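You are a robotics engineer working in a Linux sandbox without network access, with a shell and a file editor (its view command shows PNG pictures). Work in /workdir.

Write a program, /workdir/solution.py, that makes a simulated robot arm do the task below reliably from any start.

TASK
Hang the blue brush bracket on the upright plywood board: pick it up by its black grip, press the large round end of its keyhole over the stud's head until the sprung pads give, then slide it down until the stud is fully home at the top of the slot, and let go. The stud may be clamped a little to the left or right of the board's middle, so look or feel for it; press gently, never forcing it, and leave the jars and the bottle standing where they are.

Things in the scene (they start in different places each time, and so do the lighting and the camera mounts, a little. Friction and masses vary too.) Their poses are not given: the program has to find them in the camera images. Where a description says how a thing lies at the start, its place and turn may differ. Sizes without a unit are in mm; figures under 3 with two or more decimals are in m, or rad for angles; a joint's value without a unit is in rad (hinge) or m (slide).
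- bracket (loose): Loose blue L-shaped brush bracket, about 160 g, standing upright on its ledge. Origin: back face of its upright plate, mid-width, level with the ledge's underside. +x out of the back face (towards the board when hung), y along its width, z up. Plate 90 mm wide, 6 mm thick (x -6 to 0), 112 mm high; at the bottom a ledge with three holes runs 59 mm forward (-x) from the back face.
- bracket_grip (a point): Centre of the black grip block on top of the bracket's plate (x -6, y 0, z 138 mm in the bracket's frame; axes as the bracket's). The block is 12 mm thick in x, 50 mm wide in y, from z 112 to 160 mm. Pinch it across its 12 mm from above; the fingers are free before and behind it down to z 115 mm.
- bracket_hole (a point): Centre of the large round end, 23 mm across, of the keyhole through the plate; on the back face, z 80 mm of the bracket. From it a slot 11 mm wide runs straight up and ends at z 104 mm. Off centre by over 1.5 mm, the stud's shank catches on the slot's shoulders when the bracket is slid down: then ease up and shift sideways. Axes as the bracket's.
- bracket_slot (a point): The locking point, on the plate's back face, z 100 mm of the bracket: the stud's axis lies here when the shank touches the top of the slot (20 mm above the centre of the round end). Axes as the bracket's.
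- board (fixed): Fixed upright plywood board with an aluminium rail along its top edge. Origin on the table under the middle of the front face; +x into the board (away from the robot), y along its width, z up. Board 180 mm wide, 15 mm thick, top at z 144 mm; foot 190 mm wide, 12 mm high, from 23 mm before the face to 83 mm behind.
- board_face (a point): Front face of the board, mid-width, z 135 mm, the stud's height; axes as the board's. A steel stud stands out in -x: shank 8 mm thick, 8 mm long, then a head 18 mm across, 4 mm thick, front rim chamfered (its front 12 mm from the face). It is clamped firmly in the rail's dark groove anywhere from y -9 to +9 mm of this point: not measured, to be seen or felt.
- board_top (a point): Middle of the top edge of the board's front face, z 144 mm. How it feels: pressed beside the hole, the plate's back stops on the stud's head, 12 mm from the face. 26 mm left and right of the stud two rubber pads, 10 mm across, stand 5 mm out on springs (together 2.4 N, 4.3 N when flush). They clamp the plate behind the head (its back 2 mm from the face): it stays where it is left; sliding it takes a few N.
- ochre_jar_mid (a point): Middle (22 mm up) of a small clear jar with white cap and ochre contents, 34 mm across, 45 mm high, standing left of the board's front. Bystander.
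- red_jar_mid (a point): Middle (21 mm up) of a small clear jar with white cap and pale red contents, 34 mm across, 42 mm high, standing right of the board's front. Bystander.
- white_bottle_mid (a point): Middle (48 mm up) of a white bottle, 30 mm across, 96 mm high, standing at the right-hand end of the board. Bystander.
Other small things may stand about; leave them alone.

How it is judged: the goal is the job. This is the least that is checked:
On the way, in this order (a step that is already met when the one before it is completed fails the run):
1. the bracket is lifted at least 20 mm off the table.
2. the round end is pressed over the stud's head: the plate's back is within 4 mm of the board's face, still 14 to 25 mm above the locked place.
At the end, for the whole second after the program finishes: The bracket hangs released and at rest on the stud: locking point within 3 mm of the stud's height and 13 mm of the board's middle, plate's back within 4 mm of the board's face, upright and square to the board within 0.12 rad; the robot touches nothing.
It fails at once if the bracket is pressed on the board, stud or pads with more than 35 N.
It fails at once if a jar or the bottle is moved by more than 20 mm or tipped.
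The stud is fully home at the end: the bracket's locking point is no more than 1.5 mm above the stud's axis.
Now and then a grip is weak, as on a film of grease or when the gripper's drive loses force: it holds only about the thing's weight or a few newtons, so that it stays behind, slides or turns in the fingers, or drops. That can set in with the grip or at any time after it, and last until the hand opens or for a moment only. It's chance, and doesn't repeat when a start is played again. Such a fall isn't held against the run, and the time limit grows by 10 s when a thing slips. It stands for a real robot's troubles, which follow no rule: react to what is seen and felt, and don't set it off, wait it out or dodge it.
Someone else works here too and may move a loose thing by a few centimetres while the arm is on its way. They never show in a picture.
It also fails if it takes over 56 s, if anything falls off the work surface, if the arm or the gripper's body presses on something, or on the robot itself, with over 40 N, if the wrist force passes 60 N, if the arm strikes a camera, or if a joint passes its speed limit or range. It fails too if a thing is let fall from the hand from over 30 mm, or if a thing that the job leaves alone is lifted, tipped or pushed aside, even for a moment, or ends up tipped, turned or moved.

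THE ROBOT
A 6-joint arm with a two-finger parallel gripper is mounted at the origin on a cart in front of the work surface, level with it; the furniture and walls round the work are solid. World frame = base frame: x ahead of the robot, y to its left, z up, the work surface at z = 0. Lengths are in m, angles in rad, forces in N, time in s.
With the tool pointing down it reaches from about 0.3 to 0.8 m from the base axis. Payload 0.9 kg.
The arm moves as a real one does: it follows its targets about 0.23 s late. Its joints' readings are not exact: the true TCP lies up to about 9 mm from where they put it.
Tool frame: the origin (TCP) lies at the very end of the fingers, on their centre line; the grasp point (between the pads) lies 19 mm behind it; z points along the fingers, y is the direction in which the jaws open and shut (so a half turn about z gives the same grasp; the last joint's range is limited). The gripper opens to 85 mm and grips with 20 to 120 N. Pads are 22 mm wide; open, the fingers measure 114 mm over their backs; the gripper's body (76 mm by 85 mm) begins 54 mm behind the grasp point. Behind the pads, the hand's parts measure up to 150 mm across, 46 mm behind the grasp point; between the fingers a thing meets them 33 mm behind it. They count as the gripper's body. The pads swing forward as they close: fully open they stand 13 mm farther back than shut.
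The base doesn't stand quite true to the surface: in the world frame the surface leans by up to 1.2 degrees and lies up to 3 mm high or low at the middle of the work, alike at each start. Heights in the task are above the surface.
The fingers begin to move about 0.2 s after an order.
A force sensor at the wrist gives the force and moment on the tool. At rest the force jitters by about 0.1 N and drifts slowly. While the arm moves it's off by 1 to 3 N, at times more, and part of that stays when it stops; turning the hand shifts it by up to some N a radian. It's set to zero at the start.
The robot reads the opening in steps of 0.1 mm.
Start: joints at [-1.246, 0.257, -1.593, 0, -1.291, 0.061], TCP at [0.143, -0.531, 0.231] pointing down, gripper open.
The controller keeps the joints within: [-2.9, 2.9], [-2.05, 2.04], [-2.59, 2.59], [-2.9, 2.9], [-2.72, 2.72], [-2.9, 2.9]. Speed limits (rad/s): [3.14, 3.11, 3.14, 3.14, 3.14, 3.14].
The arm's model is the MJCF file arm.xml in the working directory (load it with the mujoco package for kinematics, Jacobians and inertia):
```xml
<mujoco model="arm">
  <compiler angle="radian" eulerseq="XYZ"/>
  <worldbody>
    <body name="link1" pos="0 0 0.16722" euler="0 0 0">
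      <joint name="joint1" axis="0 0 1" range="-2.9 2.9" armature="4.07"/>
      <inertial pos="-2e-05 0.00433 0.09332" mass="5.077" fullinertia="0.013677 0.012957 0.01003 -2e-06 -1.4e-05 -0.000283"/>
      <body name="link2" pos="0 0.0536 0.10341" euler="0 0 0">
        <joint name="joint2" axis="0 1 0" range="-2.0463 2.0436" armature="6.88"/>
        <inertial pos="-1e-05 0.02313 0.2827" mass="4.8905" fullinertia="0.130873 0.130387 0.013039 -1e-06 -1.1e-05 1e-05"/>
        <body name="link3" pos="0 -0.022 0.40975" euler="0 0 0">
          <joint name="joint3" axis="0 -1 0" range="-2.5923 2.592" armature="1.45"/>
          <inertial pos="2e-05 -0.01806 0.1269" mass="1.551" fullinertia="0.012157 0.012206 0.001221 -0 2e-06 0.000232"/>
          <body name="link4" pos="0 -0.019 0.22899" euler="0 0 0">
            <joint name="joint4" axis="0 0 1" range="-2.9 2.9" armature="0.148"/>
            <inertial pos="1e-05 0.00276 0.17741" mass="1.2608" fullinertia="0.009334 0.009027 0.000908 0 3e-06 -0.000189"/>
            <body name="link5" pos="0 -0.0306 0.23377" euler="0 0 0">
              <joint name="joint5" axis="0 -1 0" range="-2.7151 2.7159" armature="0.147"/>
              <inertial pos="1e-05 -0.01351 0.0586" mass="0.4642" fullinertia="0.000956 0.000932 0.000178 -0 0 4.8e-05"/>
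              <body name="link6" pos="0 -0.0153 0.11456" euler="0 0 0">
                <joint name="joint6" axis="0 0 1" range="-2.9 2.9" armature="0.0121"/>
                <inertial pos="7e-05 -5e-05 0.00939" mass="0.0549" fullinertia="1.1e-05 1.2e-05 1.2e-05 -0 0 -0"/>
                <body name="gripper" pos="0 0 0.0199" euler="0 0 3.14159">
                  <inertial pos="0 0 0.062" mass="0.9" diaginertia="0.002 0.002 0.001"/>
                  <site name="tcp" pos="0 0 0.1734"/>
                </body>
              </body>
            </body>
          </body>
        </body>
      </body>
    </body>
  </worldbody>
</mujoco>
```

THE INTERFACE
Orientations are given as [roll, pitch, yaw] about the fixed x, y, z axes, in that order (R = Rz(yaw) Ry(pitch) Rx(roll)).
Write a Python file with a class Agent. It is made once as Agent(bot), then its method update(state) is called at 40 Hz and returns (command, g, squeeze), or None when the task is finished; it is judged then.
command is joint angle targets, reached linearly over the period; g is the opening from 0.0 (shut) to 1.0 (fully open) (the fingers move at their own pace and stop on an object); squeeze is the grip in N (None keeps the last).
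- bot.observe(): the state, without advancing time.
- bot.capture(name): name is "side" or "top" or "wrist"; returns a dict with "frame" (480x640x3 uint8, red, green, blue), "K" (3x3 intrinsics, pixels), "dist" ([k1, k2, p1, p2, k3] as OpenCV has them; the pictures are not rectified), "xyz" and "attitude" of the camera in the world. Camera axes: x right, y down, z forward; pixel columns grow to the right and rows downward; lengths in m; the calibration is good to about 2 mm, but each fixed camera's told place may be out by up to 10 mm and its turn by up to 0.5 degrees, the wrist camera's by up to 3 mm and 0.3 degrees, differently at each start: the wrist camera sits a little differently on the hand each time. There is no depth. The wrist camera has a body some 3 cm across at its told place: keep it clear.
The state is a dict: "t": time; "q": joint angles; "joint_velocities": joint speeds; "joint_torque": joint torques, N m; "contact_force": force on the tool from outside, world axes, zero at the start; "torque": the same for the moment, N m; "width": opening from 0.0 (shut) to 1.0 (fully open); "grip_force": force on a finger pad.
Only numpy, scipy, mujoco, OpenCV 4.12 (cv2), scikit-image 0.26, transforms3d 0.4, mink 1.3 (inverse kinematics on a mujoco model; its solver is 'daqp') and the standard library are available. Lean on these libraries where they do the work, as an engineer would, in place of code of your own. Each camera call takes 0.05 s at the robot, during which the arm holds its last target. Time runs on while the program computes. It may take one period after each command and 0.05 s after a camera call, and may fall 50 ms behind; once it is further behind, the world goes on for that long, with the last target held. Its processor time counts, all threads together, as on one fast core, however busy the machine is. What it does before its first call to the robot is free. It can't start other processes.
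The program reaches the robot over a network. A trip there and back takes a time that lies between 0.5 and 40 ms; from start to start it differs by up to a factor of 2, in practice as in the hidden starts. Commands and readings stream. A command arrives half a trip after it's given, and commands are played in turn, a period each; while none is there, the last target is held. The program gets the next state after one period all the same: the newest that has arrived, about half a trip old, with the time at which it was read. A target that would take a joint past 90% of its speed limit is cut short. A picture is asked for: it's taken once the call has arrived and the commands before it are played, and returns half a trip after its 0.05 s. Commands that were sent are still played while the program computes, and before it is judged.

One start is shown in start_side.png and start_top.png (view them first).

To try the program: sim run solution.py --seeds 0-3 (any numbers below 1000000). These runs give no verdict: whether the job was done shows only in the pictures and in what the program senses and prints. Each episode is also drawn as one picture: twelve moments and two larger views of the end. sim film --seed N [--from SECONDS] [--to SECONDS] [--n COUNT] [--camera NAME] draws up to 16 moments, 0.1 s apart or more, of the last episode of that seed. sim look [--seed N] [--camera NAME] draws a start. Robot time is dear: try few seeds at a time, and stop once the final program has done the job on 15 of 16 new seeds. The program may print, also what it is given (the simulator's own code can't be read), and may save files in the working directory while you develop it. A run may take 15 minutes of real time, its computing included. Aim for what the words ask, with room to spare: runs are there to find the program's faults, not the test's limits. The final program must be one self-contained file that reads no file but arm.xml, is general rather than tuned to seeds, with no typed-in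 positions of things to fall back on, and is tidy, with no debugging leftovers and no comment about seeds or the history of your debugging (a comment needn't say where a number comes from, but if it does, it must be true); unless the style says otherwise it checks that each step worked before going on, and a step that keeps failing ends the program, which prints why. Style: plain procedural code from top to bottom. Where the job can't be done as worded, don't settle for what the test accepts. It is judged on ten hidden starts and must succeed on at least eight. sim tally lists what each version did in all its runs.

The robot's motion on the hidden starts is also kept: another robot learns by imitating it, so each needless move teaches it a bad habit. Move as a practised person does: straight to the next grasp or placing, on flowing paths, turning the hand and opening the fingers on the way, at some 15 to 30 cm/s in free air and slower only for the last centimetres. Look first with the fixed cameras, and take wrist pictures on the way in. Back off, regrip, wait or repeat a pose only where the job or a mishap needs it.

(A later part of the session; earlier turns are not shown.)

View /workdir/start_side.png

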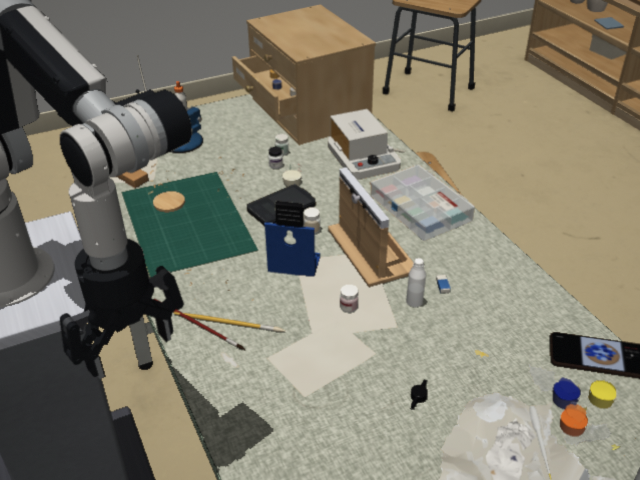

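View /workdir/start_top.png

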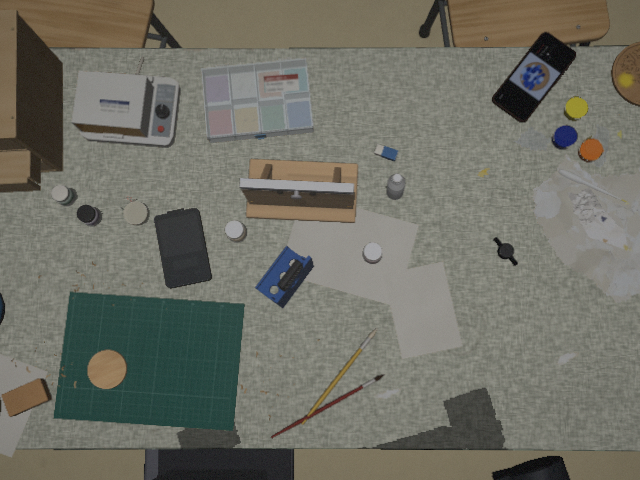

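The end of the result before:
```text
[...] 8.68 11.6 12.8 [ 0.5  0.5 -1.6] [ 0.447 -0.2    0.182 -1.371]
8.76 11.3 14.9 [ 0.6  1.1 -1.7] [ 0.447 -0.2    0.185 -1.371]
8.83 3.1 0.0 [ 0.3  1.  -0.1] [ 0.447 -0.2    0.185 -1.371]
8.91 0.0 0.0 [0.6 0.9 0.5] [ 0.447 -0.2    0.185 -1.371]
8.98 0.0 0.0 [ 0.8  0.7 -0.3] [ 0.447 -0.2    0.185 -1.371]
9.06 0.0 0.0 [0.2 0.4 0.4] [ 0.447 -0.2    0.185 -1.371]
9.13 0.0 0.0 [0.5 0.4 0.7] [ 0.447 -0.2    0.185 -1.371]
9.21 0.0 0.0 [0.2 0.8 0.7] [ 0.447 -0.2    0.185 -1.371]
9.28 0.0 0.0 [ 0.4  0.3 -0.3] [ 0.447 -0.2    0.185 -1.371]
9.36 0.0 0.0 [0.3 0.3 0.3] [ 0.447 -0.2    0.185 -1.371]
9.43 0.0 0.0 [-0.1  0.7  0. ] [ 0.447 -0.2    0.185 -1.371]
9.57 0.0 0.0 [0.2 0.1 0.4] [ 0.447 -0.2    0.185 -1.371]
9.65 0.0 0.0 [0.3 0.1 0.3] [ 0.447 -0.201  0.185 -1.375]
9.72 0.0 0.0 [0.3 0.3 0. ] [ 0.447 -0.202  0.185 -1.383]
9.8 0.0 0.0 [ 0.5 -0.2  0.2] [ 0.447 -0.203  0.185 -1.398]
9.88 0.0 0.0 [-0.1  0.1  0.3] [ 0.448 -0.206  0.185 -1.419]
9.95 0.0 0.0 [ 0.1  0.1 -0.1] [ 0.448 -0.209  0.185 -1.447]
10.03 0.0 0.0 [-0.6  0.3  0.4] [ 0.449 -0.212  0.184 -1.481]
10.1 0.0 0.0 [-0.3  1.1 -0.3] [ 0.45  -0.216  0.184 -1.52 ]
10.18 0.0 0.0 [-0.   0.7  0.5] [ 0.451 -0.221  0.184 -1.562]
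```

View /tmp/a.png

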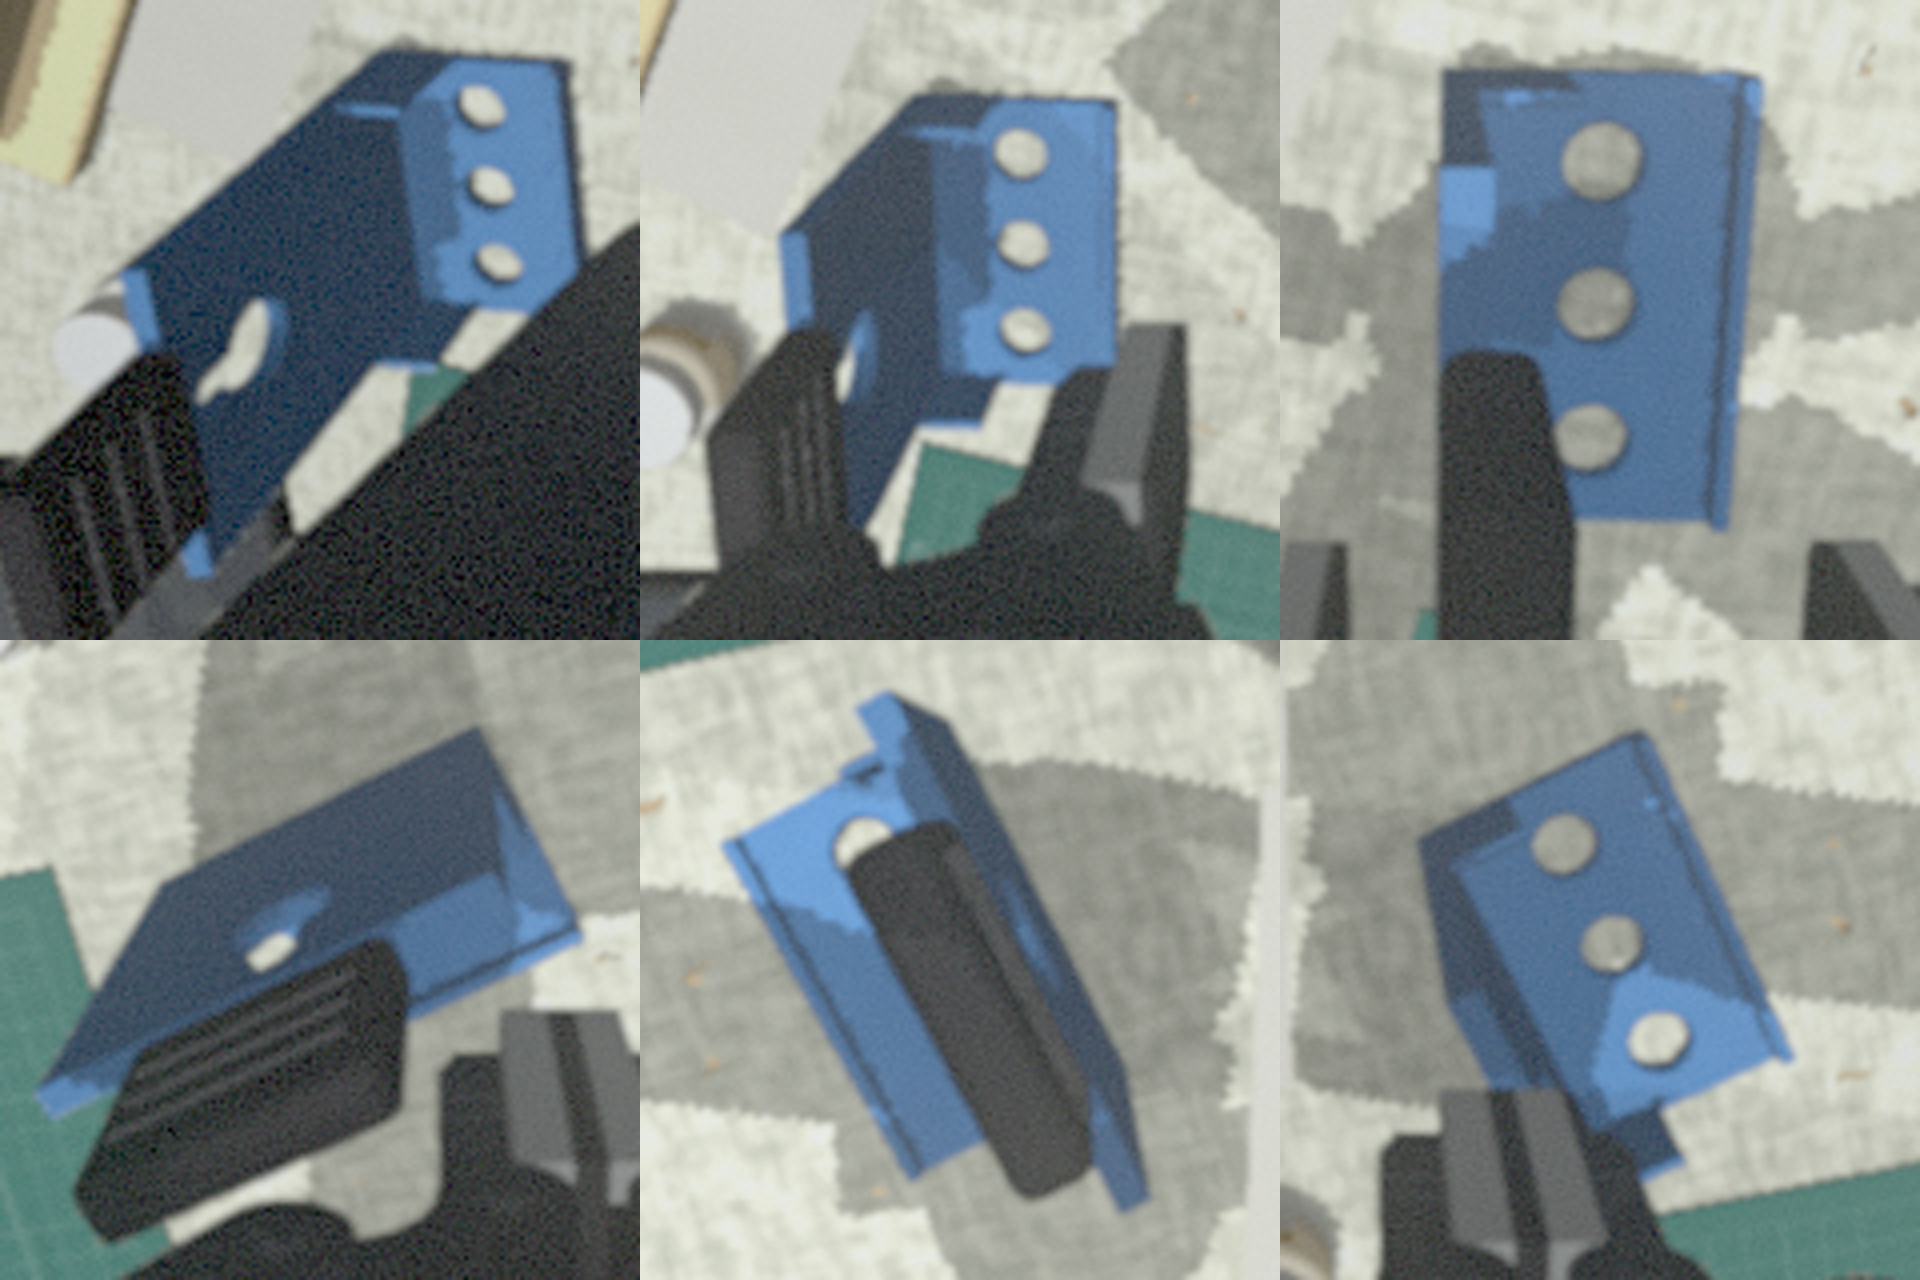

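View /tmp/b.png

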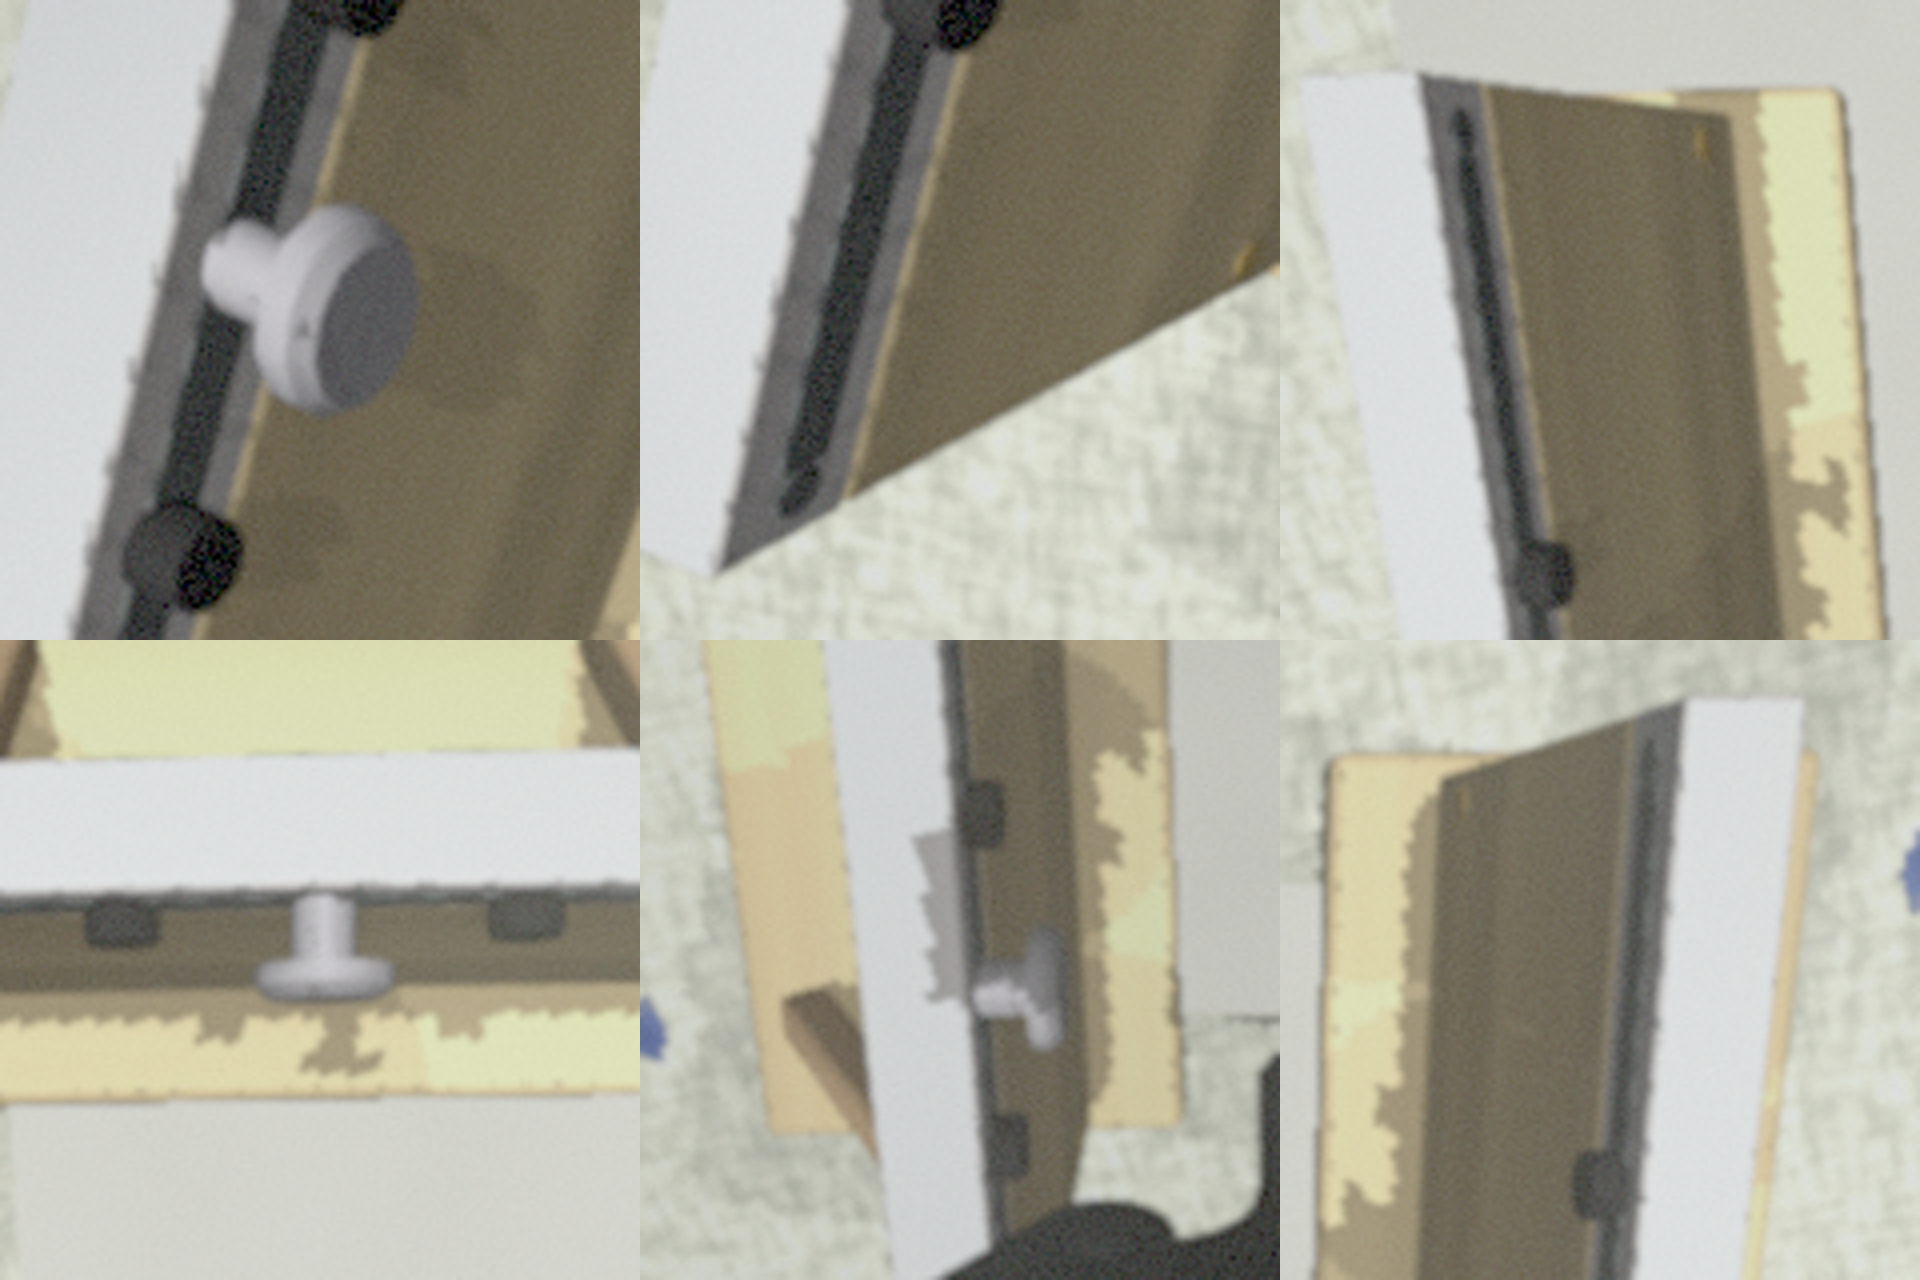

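```bash
cd /workdir; python -c "import matplotlib" ; cat > dev/dyn.py <<'E'
import pickle,numpy as np,mujoco,cv2
from scipy.optimize import least_squares
from scipy import signal
np.set_printoptions(precision=4,suppress=True,linewidth=200)
S,L=pickle.load(open('data/explore.pkl','rb'))
t=np.array([l[0]['t'] for l in L]);q=np.array([l[0]['q'] for l in L]);c=np.array([l[2] for l in L]);v=np.array([l[0]['joint_velocities'] for l in L])
m=mujoco.MjModel.from_xml_path('arm.xml'); d=mujoco.MjData(m)
def fk(q): d.qpos[:]=q;mujoco.mj_kinematics(m,d);return d.site_xpos[0].copy()
P=np.array([fk(a) for a in q]);C=np.array([fk(a) for a in c])
for i in range(30,135,2): print(round(t[i],3),round(np.linalg.norm(C[i+1]-C[i])*40,3),round(np.linalg.norm(fk(q[i]+v[i]*.01)-P[i])*100,3))
print('rest error mm')
for i in range(1,len(t)-1):
    if t[i+1]-t[i]>.05: print(round(t[i],2),(P[i]-C[i])*1000,(q[i]-c[i])*1000)
print(np.std(P[270:295],0)*1000)
tt=np.arange(0,t[-1],.005)
for j in range(6):
    u=np.interp(tt,t,c[:,j])-c[0,j]
    def r(p):
        y=signal.lsim(([1],[p[1]**2,2*p[2]*p[1],1]),u,tt)[1]
        return (np.interp(t-p[0],tt,y)+c[0,j]-q[:,j])[130:]
    if j in(0,1,2,5): o=least_squares(r,[.1,.05,1.]);print(j,o.x,np.std(o.fun))
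E
python dev/dyn.py
```

```text
0.958 0.251 0.148
1.008 0.267 0.167
1.058 0.282 0.183
1.108 0.296 0.202
1.158 0.308 0.22
1.208 0.317 0.237
1.258 0.325 0.253
1.308 0.331 0.268
1.358 0.335 0.281
1.408 0.336 0.294
1.458 0.336 0.304
1.567 0.333 0.277
1.617 0.328 0.254
1.667 0.322 0.256
1.717 0.313 0.27
1.767 0.302 0.285
1.817 0.289 0.297
1.867 0.275 0.301
1.917 0.259 0.303
1.967 0.242 0.299
2.017 0.224 0.292
2.133 0.204 0.234
2.183 0.184 0.205
2.233 0.164 0.193
2.283 0.143 0.192
2.333 0.122 0.189
2.383 0.102 0.181
2.433 0.083 0.172
2.483 0.064 0.16
2.533 0.048 0.144
2.583 0.033 0.128
2.633 0.02 0.112
2.683 0.01 0.092
2.733 0.003 0.075
2.783 0.0 0.06
2.833 0.0 0.044
2.883 0.0 0.034
2.933 0.0 0.023
2.983 0.0 0.017
3.033 0.0 0.012
3.083 0.0 0.009
3.133 0.0 0.006
3.183 0.0 0.004
3.233 0.0 0.003
3.283 0.0 0.003
3.333 0.0 0.002
3.383 0.0 0.002
3.433 0.005 0.001
3.55 0.025 0.002
3.6 0.053 0.001
3.65 0.085 0.002
3.7 0.114 0.003
3.75 0.139 0.007
rest error mm
1.46 [-55.7328 -63.6189  -2.929 ] [-174.8184   49.7875   46.9721    0.0612    3.8705 -185.8483]
2.02 [-47.3672 -55.5634  -3.0822] [-154.3915  -13.6897  -21.3167    0.0702   12.0418 -165.2955]
3.43 [-0.1243 -0.164   0.0248] [-0.4437 -0.1902 -0.1458  0.0665  0.0466 -0.166 ]
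4.9 [ 0.0846 -0.0117  0.3678] [ 0.002  -0.4082  0.4042  0.0615 -0.4955  0.0016]
6.57 [ 0.0569 -0.0021  0.1978] [ 0.0029 -0.2842  0.1545  0.0617 -0.2278 -0.0012]
7.93 [ 0.2329 -0.1121 -0.0411] [ 0.0596  0.0023 -0.121  -0.203   1.0291  0.0246]
9.46 [-0.0548 -0.0061 -0.3168] [ 0.0646  0.4013 -0.3041 -0.1988  0.4176  0.0072]
11.62 [-0.0287  0.0338  0.052 ] [ 0.1447 -0.2024 -0.1446 -0.2003  0.0123 -0.2757]
12.89 [-0.2064 -0.0172  0.1088] [-0.0818 -0.5999 -0.5333 -0.1987  0.0713 -0.0486]
14.16 [-0.0604  0.0683  0.053 ] [-0.0374 -0.2966 -0.2476  0.2043  0.0416 -0.0177]
17.05 [0.0727 0.0805 0.0377] [ 0.0895  0.0612  0.1817  0.2002 -0.1633  1.3212]
19.22 [-0.1167 -0.0303 -0.1167] [-0.2617 -0.034  -0.2925  0.2065  0.186   1.2323]
[0.0479 0.02   0.049 ]
0 [0.1683 0.0367 1.6158] 0.0006234538250396252
1 [0.14   0.0163 4.0703] 0.0009466138603403846
2 [0.125  0.0161 4.5778] 0.0007246766224483604
5 [0.0452 0.1098 1.0116] 0.00019979297051555856
Traceback (most recent call last):
  File "<string>", line 1, in <module>
    import matplotlib
ModuleNotFoundError: No module named 'matplotlib'
```

```bash
cd /workdir; cat > dev/vis.py <<'E'
import cv2
import numpy as np
from scipy.spatial import ConvexHull
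from scipy.spatial.transform import Rotation

MM = 0.001

# ---------------------------------------------------------------- poses

def pose(xyz=(0, 0, 0), rpy=(0, 0, 0)):
    T = np.eye(4)
    T[:3, :3] = Rotation.from_euler("xyz", rpy).as_matrix()
    T[:3, 3] = xyz
    return T


def coords(T):
    """[x, y, z, roll, pitch, yaw] of a pose."""
    return np.r_[T[:3, 3], Rotation.from_matrix(T[:3, :3]).as_euler("xyz")]


def apply(T, points):
    return points @ T[:3, :3].T + T[:3, 3]


inv = np.linalg.inv

# ---------------------------------------------------------------- shapes

TABLE, BLUE, BLACK, WOOD, RAIL_TOP, RAIL, STEEL = range(7)
COLOURS = np.array([(140, 140, 125), (35, 70, 135), (14, 14, 14), (140, 110, 70),
                    (180, 180, 185), (65, 65, 68), (120, 118, 125)])


def solid(corners, colour, on_stud=False):
    corners = np.array(corners, float) * MM
    faces = np.unique(ConvexHull(corners).equations.round(7), axis=0)
    return dict(corners=corners, faces=faces, colour=colour, on_stud=on_stud)


def block(xs, ys, zs, colour):
    return solid([(x, y, z) for x in xs for y in ys for z in zs], colour)


def peg(rings, y, colour):
    """A round part along x at the stud's height; rings are (x, radius)."""
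    turn = np.linspace(0, 2 * np.pi, 16, endpoint=False)
    return solid([(x, y + r * np.cos(a), 135 + r * np.sin(a)) for x, r in rings for a in turn], colour, True)


def make_bracket(t=5, lipx=-55, liph=11, hx=-32, hy=28, hr=7, cx=-26, cy=41, ch=30, w=45):
    return dict(
        solids=[block((-6, 0), (-45, 45), (0, 112), BLUE),
                block((-59, 0), (-w, w), (0, t), BLUE),
                block((-59, lipx), (-w, w), (0, liph), BLUE),
                block((cx, 0), (cy, 45), (0, ch), BLUE),
                block((cx, 0), (-45, -cy), (0, ch), BLUE),
                block((-12, 0), (-25, 25), (112, 160), BLACK)],
        holes=[np.array([hx, y, t, hr]) * MM for y in (-hy, 0, hy)], centre=np.array([-6, 0, 80]) * MM)


BRACKET = make_bracket()
BOARD = dict(
    solids=[block((-23, 83), (-95, 95), (0, 12), WOOD),
            block((0, 15), (-90, 90), (12, 126), WOOD),
            block((0, 15), (-90, 90), (126, 143.9), RAIL),
            block((0, 15), (-90, 90), (143.9, 144), RAIL_TOP),
            peg([(0, 4), (-8, 4)], 0, STEEL),
            peg([(-8, 9), (-10.5, 9), (-12, 7.5)], 0, STEEL),
            peg([(0, 5), (-5, 5)], -26, BLACK),
            peg([(0, 5), (-5, 5)], 26, BLACK)],
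    holes=[], centre=np.array([0, 0, 135]) * MM)

# ---------------------------------------------------------------- seeing

HAND_IN_PICTURE = np.array([(0, 479), (200, 325), (262, 281), (440, 281), (560, 330), (639, 380), (639, 479)])


def tint(rgb):
    """Log colour with most of the brightness taken out, so that shadows count little."""
    logs = np.log(rgb + np.float32(20))
    return logs - 0.8 * logs.mean(-1, keepdims=True)


def prep(shot, name):
    shot = dict(shot)
    shot["pose"] = pose(shot["xyz"], shot["attitude"])
    shot["rgb"] = cv2.GaussianBlur(shot["frame"].astype(np.float32), (0, 0), 0.6)
    shot["clear"] = np.zeros(shot["frame"].shape[:2], np.uint8)
    shot["clear"][3:-3, 3:-3] = 1
    if name == "wrist":
        cv2.fillPoly(shot["clear"], [HAND_IN_PICTURE], 0)
    return shot


def project(shot, T, points):
    """Pixels of points given in the frame T."""
    seen = apply(inv(shot["pose"]) @ T, points)
    flat = np.clip(seen[:, :2] / np.maximum(seen[:, 2:], 0.01), -2, 2)
    flat *= 1 + shot["dist"][0] * (flat ** 2).sum(1, keepdims=True)
    return flat * np.diag(shot["K"])[:2] + shot["K"][:2, 2]


def rays(shot, pixels):
    """World directions of pixels, scaled to unit depth."""
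    flat = cv2.undistortPoints(np.reshape(pixels, (-1, 1, 2)).astype(float), shot["K"], shot["dist"])[:, 0]
    return np.c_[flat, np.ones(len(flat))] @ shot["pose"][:3, :3].T


def at_height(shot, pixels, z):
    along = rays(shot, pixels)
    return shot["xyz"] + along * (z - shot["xyz"][2]) / along[:, 2:]


def sample(image, pixels, how=cv2.INTER_LINEAR):
    return cv2.remap(image, pixels.astype(np.float32), None, how)


def first_hit(thing, eye, along, stud):
    """Colour and depth of what rays from the eye meet first, in the thing's frame."""
    colour, depth = np.full(len(along), TABLE), np.full(len(along), np.inf)
    for part in thing["solids"]:
        normals, offsets = part["faces"][:, :3], part["faces"][:, 3]
        rate = normals @ along.T + 1e-12
        cross = -(normals @ (eye - [0, stud * part["on_stud"], 0]) + offsets)[:, None] / rate
        enter = np.where(rate < 0, cross, 0).max(0)
        hit = (enter < np.where(rate > 0, cross, np.inf).min(0)) & (enter < depth)
        for x, y, z, radius in thing["holes"]:
            spot = eye + enter[:, None] * along
            hit &= (np.hypot(spot[:, 0] - x, spot[:, 1] - y) > radius) | (spot[:, 2] > z + MM)
        colour[hit], depth[hit] = part["colour"], enter[hit]
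    return colour, depth
E
cat >> dev/vis.py <<'E'


def outline(shot, thing, T, stud=0.0, spacing=3.0):
    """Points where the picture should show a change of colour if the thing stands at T.

    Returns the points, their outward normals in the picture, the change of tint to
    expect from outside to inside, and whether each point belongs to the stud.
    """
    eye = apply(inv(T), shot["xyz"])
    loops = []
    for part in thing["solids"]:
        corners = part["corners"] + [0, stud * part["on_stud"], 0]
        hull = cv2.convexHull(project(shot, T, corners).astype(np.float32), returnPoints=False)[:, 0]
        loops.append((corners[hull], 1, part["colour"], part["on_stud"]))
    for x, y, z, radius in thing["holes"]:
        turn = np.linspace(0, 2 * np.pi, 16, endpoint=False)
        rim = np.c_[x + radius * np.cos(turn), y + radius * np.sin(turn), np.zeros(16)]
        rim[:, 2] = z * ((rim - [x, y, 0])[:, :2] @ (eye[:2] - [x, y]) > 0)
        hull = cv2.convexHull(project(shot, T, rim).astype(np.float32), returnPoints=False)[:, 0]
        loops.append((rim[hull], -1, BLUE, False))
    rows = []
    for loop, side, colour, on_stud in loops:
        loop = np.vstack([loop, loop[:1]])
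        steps = np.diff(project(shot, T, loop), axis=0)
        lengths = np.linalg.norm(steps, axis=1) + 1e-9
        run = np.r_[0, np.cumsum(lengths)]
        where = np.arange(1, run[-1], spacing / 2 if on_stud else spacing)
        k = np.searchsorted(run, where) - 1
        points = loop[k] + ((where - run[k]) / lengths[k])[:, None] * (loop[k + 1] - loop[k])
        normals = side * steps[k, ::-1] * [1, -1] / lengths[k, None]
        rows.append(np.c_[points, normals, np.tile([colour, on_stud], (len(k), 1))])
    rows = np.vstack(rows)
    pixels = project(shot, T, rows[:, :3])
    clear = sample(shot["clear"], pixels[None], cv2.INTER_NEAREST)[0] > 0
    rows, pixels = rows[clear], pixels[clear]
    if not len(rows):
        return None
    points, normals, colour = rows[:, :3], rows[:, 3:5], rows[:, 5].astype(int)
    inner, outer = (first_hit(thing, eye, rays(shot, pixels + d * normals) @ T[:3, :3], stud) for d in (-1.5, 1.5))
    depth = apply(inv(shot["pose"]) @ T, points)[:, 2]
    keep = (inner[0] == colour) & (outer[0] != colour) & (outer[1] > depth - 1.5 * MM)
    change = tint(COLOURS[colour]) - tint(COLOURS[outer[0]])
    return points[keep], normals[keep], change[keep], rows[keep, 6]


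def find_edges(shot, pixels, normals, change, reach):
    """Distance along each normal to the expected change of colour, and how clear that is."""
    span = np.arange(-reach - 2.5, reach + 2.6, 0.5)
    line = pixels[:, None] + span[:, None] * normals[:, None]
    sideways = (normals[:, ::-1] * [1, -1])[:, None]
    rgb = sum(sample(shot["rgb"], line + d * sideways) for d in (-1, 0, 1)) / 3
    likeness = (tint(rgb) @ (change / (change ** 2).sum(1, keepdims=True))[:, :, None])[..., 0]
    drop = likeness[:, 3:-7] - likeness[:, 7:-3]
    best = np.argmax(drop * (1 - 0.3 * (span[5:-5] / reach) ** 2), axis=1)
    row = np.arange(len(best))
    mix = rgb[row[:, None], best[:, None] + np.arange(11)]
    mix = mix - mix[:, -1:]
    inside = (mix * mix[:, :1]).sum(2) / ((mix[:, :1] ** 2).sum(2) + 1)
    distance = span[best] + 0.5 * (np.clip(inside, 0, 1).sum(1) - 0.5)
    return distance, np.clip((drop[row, best] - 0.12) / 0.2, 0, 1)


def fit(shot, thing, guess, spread, reaches, stud=0.0, stud_spread=1e-6, dbg=None):
    """Pull a guessed pose onto the picture's edges.

    spread is how far off the guess may be: three shifts and three turns, in the thing's
    frame. Returns the pose, the stud's offset and the share of the outline that was found.
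    """
    def posed(v):
        return guess @ pose(thing["centre"] + v[:3], v[3:6]) @ pose(-thing["centre"])

    v = np.zeros(7)
    prior = np.diag(np.r_[spread, stud_spread] ** -2.0)
    for reach in reaches:
        T = posed(v)
        edges = outline(shot, thing, T, stud + v[6])
        if edges is None or len(edges[0]) < 20:
            return guess, stud, 0.0
        points, normals, change, on_stud = edges
        pixels = project(shot, T, points)
        distance, clarity = find_edges(shot, pixels, normals, change, reach)
        slopes = np.array([((project(shot, posed(v + d), points + np.outer(on_stud, [0, d[6], 0])) - pixels)
                            * normals).sum(1) for d in 1e-5 * np.eye(7)]).T / 1e-5
        step = np.zeros(7)
        for scale in np.geomspace(reach, max(0.6, reach / 6), 6):
            weight = clarity / (1 + ((distance - slopes @ step) / scale) ** 2) ** 2
            step = np.linalg.solve(slopes.T * weight @ slopes + prior, slopes.T * weight @ distance - prior @ v)
        v += step
    miss = distance - slopes @ step
    if dbg is not None:
        dbg.update(pixels=pixels + normals * (slopes @ step)[:, None], normals=normals, miss=miss, clarity=clarity, points=points, cov=inv(slopes.T * weight @ slopes + prior))
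    return posed(v), stud + v[6], np.mean((clarity > 0.3) & (abs(miss) < 1.2))


def slide_search(shot, thing, T, reach, stud=0.0):
    """The level shift of T, within reach, that puts its outline on the clearest edges."""
    edges = outline(shot, thing, T, stud, spacing=8.0)
    if edges is None or len(edges[0]) < 10:
        return T
    points, normals, change, _ = edges
    grid = np.arange(-reach, reach + MM, 2 * MM)
    shifts = np.array([(x, y) for x in grid for y in grid])
    pixels = project(shot, T, points)
    slopes = np.array([project(shot, pose(d) @ T, points) - pixels for d in MM * np.eye(3)[:2]]) / MM
    moved = pixels + np.tensordot(shifts, slopes, 1)
    tints = tint(cv2.GaussianBlur(shot["rgb"], (0, 0), 1.2))
    drop = sample(tints, moved - 3 * normals) - sample(tints, moved + 3 * normals)
    score = np.clip(np.einsum("spc,pc->sp", drop, change / (change ** 2).sum(1, keepdims=True)), -0.7, 0.7).sum(1)
    return pose([*shifts[np.argmax(score)], 0]) @ T
E
cat > dev/t1.py <<'E'
import sys,pickle,time;sys.path.insert(0,'dev')
from vis import *
import vis
np.set_printoptions(precision=2,suppress=True,linewidth=200)
def draw(shot,d,size=640):
    px=d['pixels'];lo=px.min(0)-12;n=(px.max(0)+12-lo).max();k=size/n
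    im=cv2.warpAffine((255*(shot['frame'][...,::-1]/255)**.7).astype(np.uint8),np.array([[k,0,-lo[0]*k],[0,k,-lo[1]*k]]),(size,size),flags=cv2.INTER_CUBIC)
    for p,nn,m,c in zip(px,d['normals'],d['miss'],d['clarity']):
        a=tuple(((p-lo)*k).round().astype(int));b=tuple(((p+nn*m-lo)*k).round().astype(int))
        if c>.3: cv2.line(im,a,b,(0,0,255),1)
        cv2.circle(im,a,1,(0,255,0) if c>.3 else (255,0,255),-1)
    return im
def sheet(ims,f,n=3):
    ims=list(ims)
    while len(ims)%n: ims.append(ims[0]*0)
    cv2.imwrite(f,np.vstack([np.hstack(ims[i:i+n]) for i in range(0,len(ims),n)]))
if __name__=='__main__':
    S,L=pickle.load(open('data/explore.pkl','rb'))
    W=[prep(s,'wrist') for s in S if s['name']=='wrist']
    sp=[.01,.01,.01,.03,.03,.1];A=[];B=[];Ts=[]
    for i,w in enumerate(W):
        t=time.process_time()
        T=slide_search(w,BRACKET,pose([.4524,-.1992,0],[0,0,.2]),.02);d={};t1=time.process_time()
        T,_,q=fit(w,BRACKET,T,sp,(8,4,2),dbg=d);t2=time.process_time();A.append(draw(w,d));Ts.append(T)
        U=slide_search(w,BOARD,pose([.543,-.275,0],[0,0,-.27]),.024);d={}
        U,s,r=fit(w,BOARD,U,sp,(10,6,3,2),0.,.006,dbg=d);B.append(draw(w,d))
        print(i,coords(T)*1000,round(q,2),'|',coords(U)*1000,round(s*1000,2),round(r,2),np.array([t1-t,t2-t1,time.process_time()-t2])*1000)
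    pickle.dump(Ts,open('/tmp/Ts.pkl','wb'))
    sheet([A[i] for i in (0,1,4,10,11,7)],'/tmp/a.png');sheet([B[i] for i in (1,2,7,9,10,12)],'/tmp/b.png')
E
OMP_NUM_THREADS=1 python dev/t1.py
```

View /tmp/a.png

View /tmp/b.png

```text
0 [ 464.01 -202.87   -0.58  -41.9    -3.31  171.39] 0.8 | [ 560.4  -276.31    0.43  -19.45   -5.32 -252.68] 0.0 1.0 [11.84  8.3  48.79]
1 [ 464.31 -202.71    1.66  -23.77  -15.7   194.47] 0.88 | [ 560.53 -277.34    2.02  -12.42  -16.49 -254.4 ] 3.16 0.79 [10.55  7.74 53.45]
2 [ 465.53 -202.36    1.89  -21.67   -8.4   185.62] 0.89 | [ 560.93 -276.81    0.18  -18.3   -11.86 -256.63] 1.06 0.84 [11.45  8.82 56.28]
3 [ 465.31 -202.06    1.45  -23.81   -7.35  186.05] 0.89 | [ 561.51 -275.86    0.83  -15.07  -12.34 -256.66] 0.81 0.8 [12.04  9.31 57.02]
4 [ 465.35 -201.8     0.84  -28.2    -7.24  187.59] 0.88 | [ 561.61 -275.64    2.48  -10.81  -15.71 -255.26] 1.36 0.77 [11.35  8.83 57.34]
5 [ 454.66 -204.14    0.59  -28.74    3.11  203.86] 0.89 | [ 561.6  -275.65    2.5   -10.57  -15.78 -255.11] 1.42 0.76 [11.32  8.99 56.8 ]
6 [ 453.13 -203.36    1.5   -23.9    -5.52  206.19] 0.86 | [ 561.39 -276.09    1.02  -17.06  -12.7  -257.1 ] 0.71 0.8 [11.42  9.23 56.37]
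7 [ 453.54 -204.28    2.38  -15.29  -12.47  201.57] 0.92 | [ 561.59 -277.59    0.02  -11.44  -10.97 -255.28] 4.04 0.8 [10.85  7.96 52.47]
8 [ 452.83 -203.53   -0.63    5.27    3.2   201.53] 0.89 | [ 560.79 -277.43   -0.    -12.45  -10.97 -254.59] 3.78 0.82 [11.11  8.21 56.1 ]
9 [ 452.5  -203.41   -1.27    3.63   22.    206.81] 0.88 | [ 560.53 -277.41   -0.15  -11.83  -12.95 -253.81] 4.12 0.88 [11.    8.14 49.53]
10 [ 450.65 -203.27    0.53  -24.48  -20.34  205.12] 0.94 | [ 558.5  -276.26    2.2     0.48  -14.41 -252.54] 3.24 0.85 [11.04  8.02 57.71]
11 [ 450.01 -205.78   -0.95  -15.82   -2.82  201.51] 0.79 | [ 559.71 -278.51   -1.57   -9.01   -5.33 -252.74] -0.56 0.8 [11.19  9.2  49.41]
12 [ 449.2  -205.47   -1.89  -14.21   -0.94  205.74] 0.78 | [ 558.23 -278.56   -0.72  -12.53   -7.21 -253.97] -0.06 0.84 [10.64  8.78 48.78]
```

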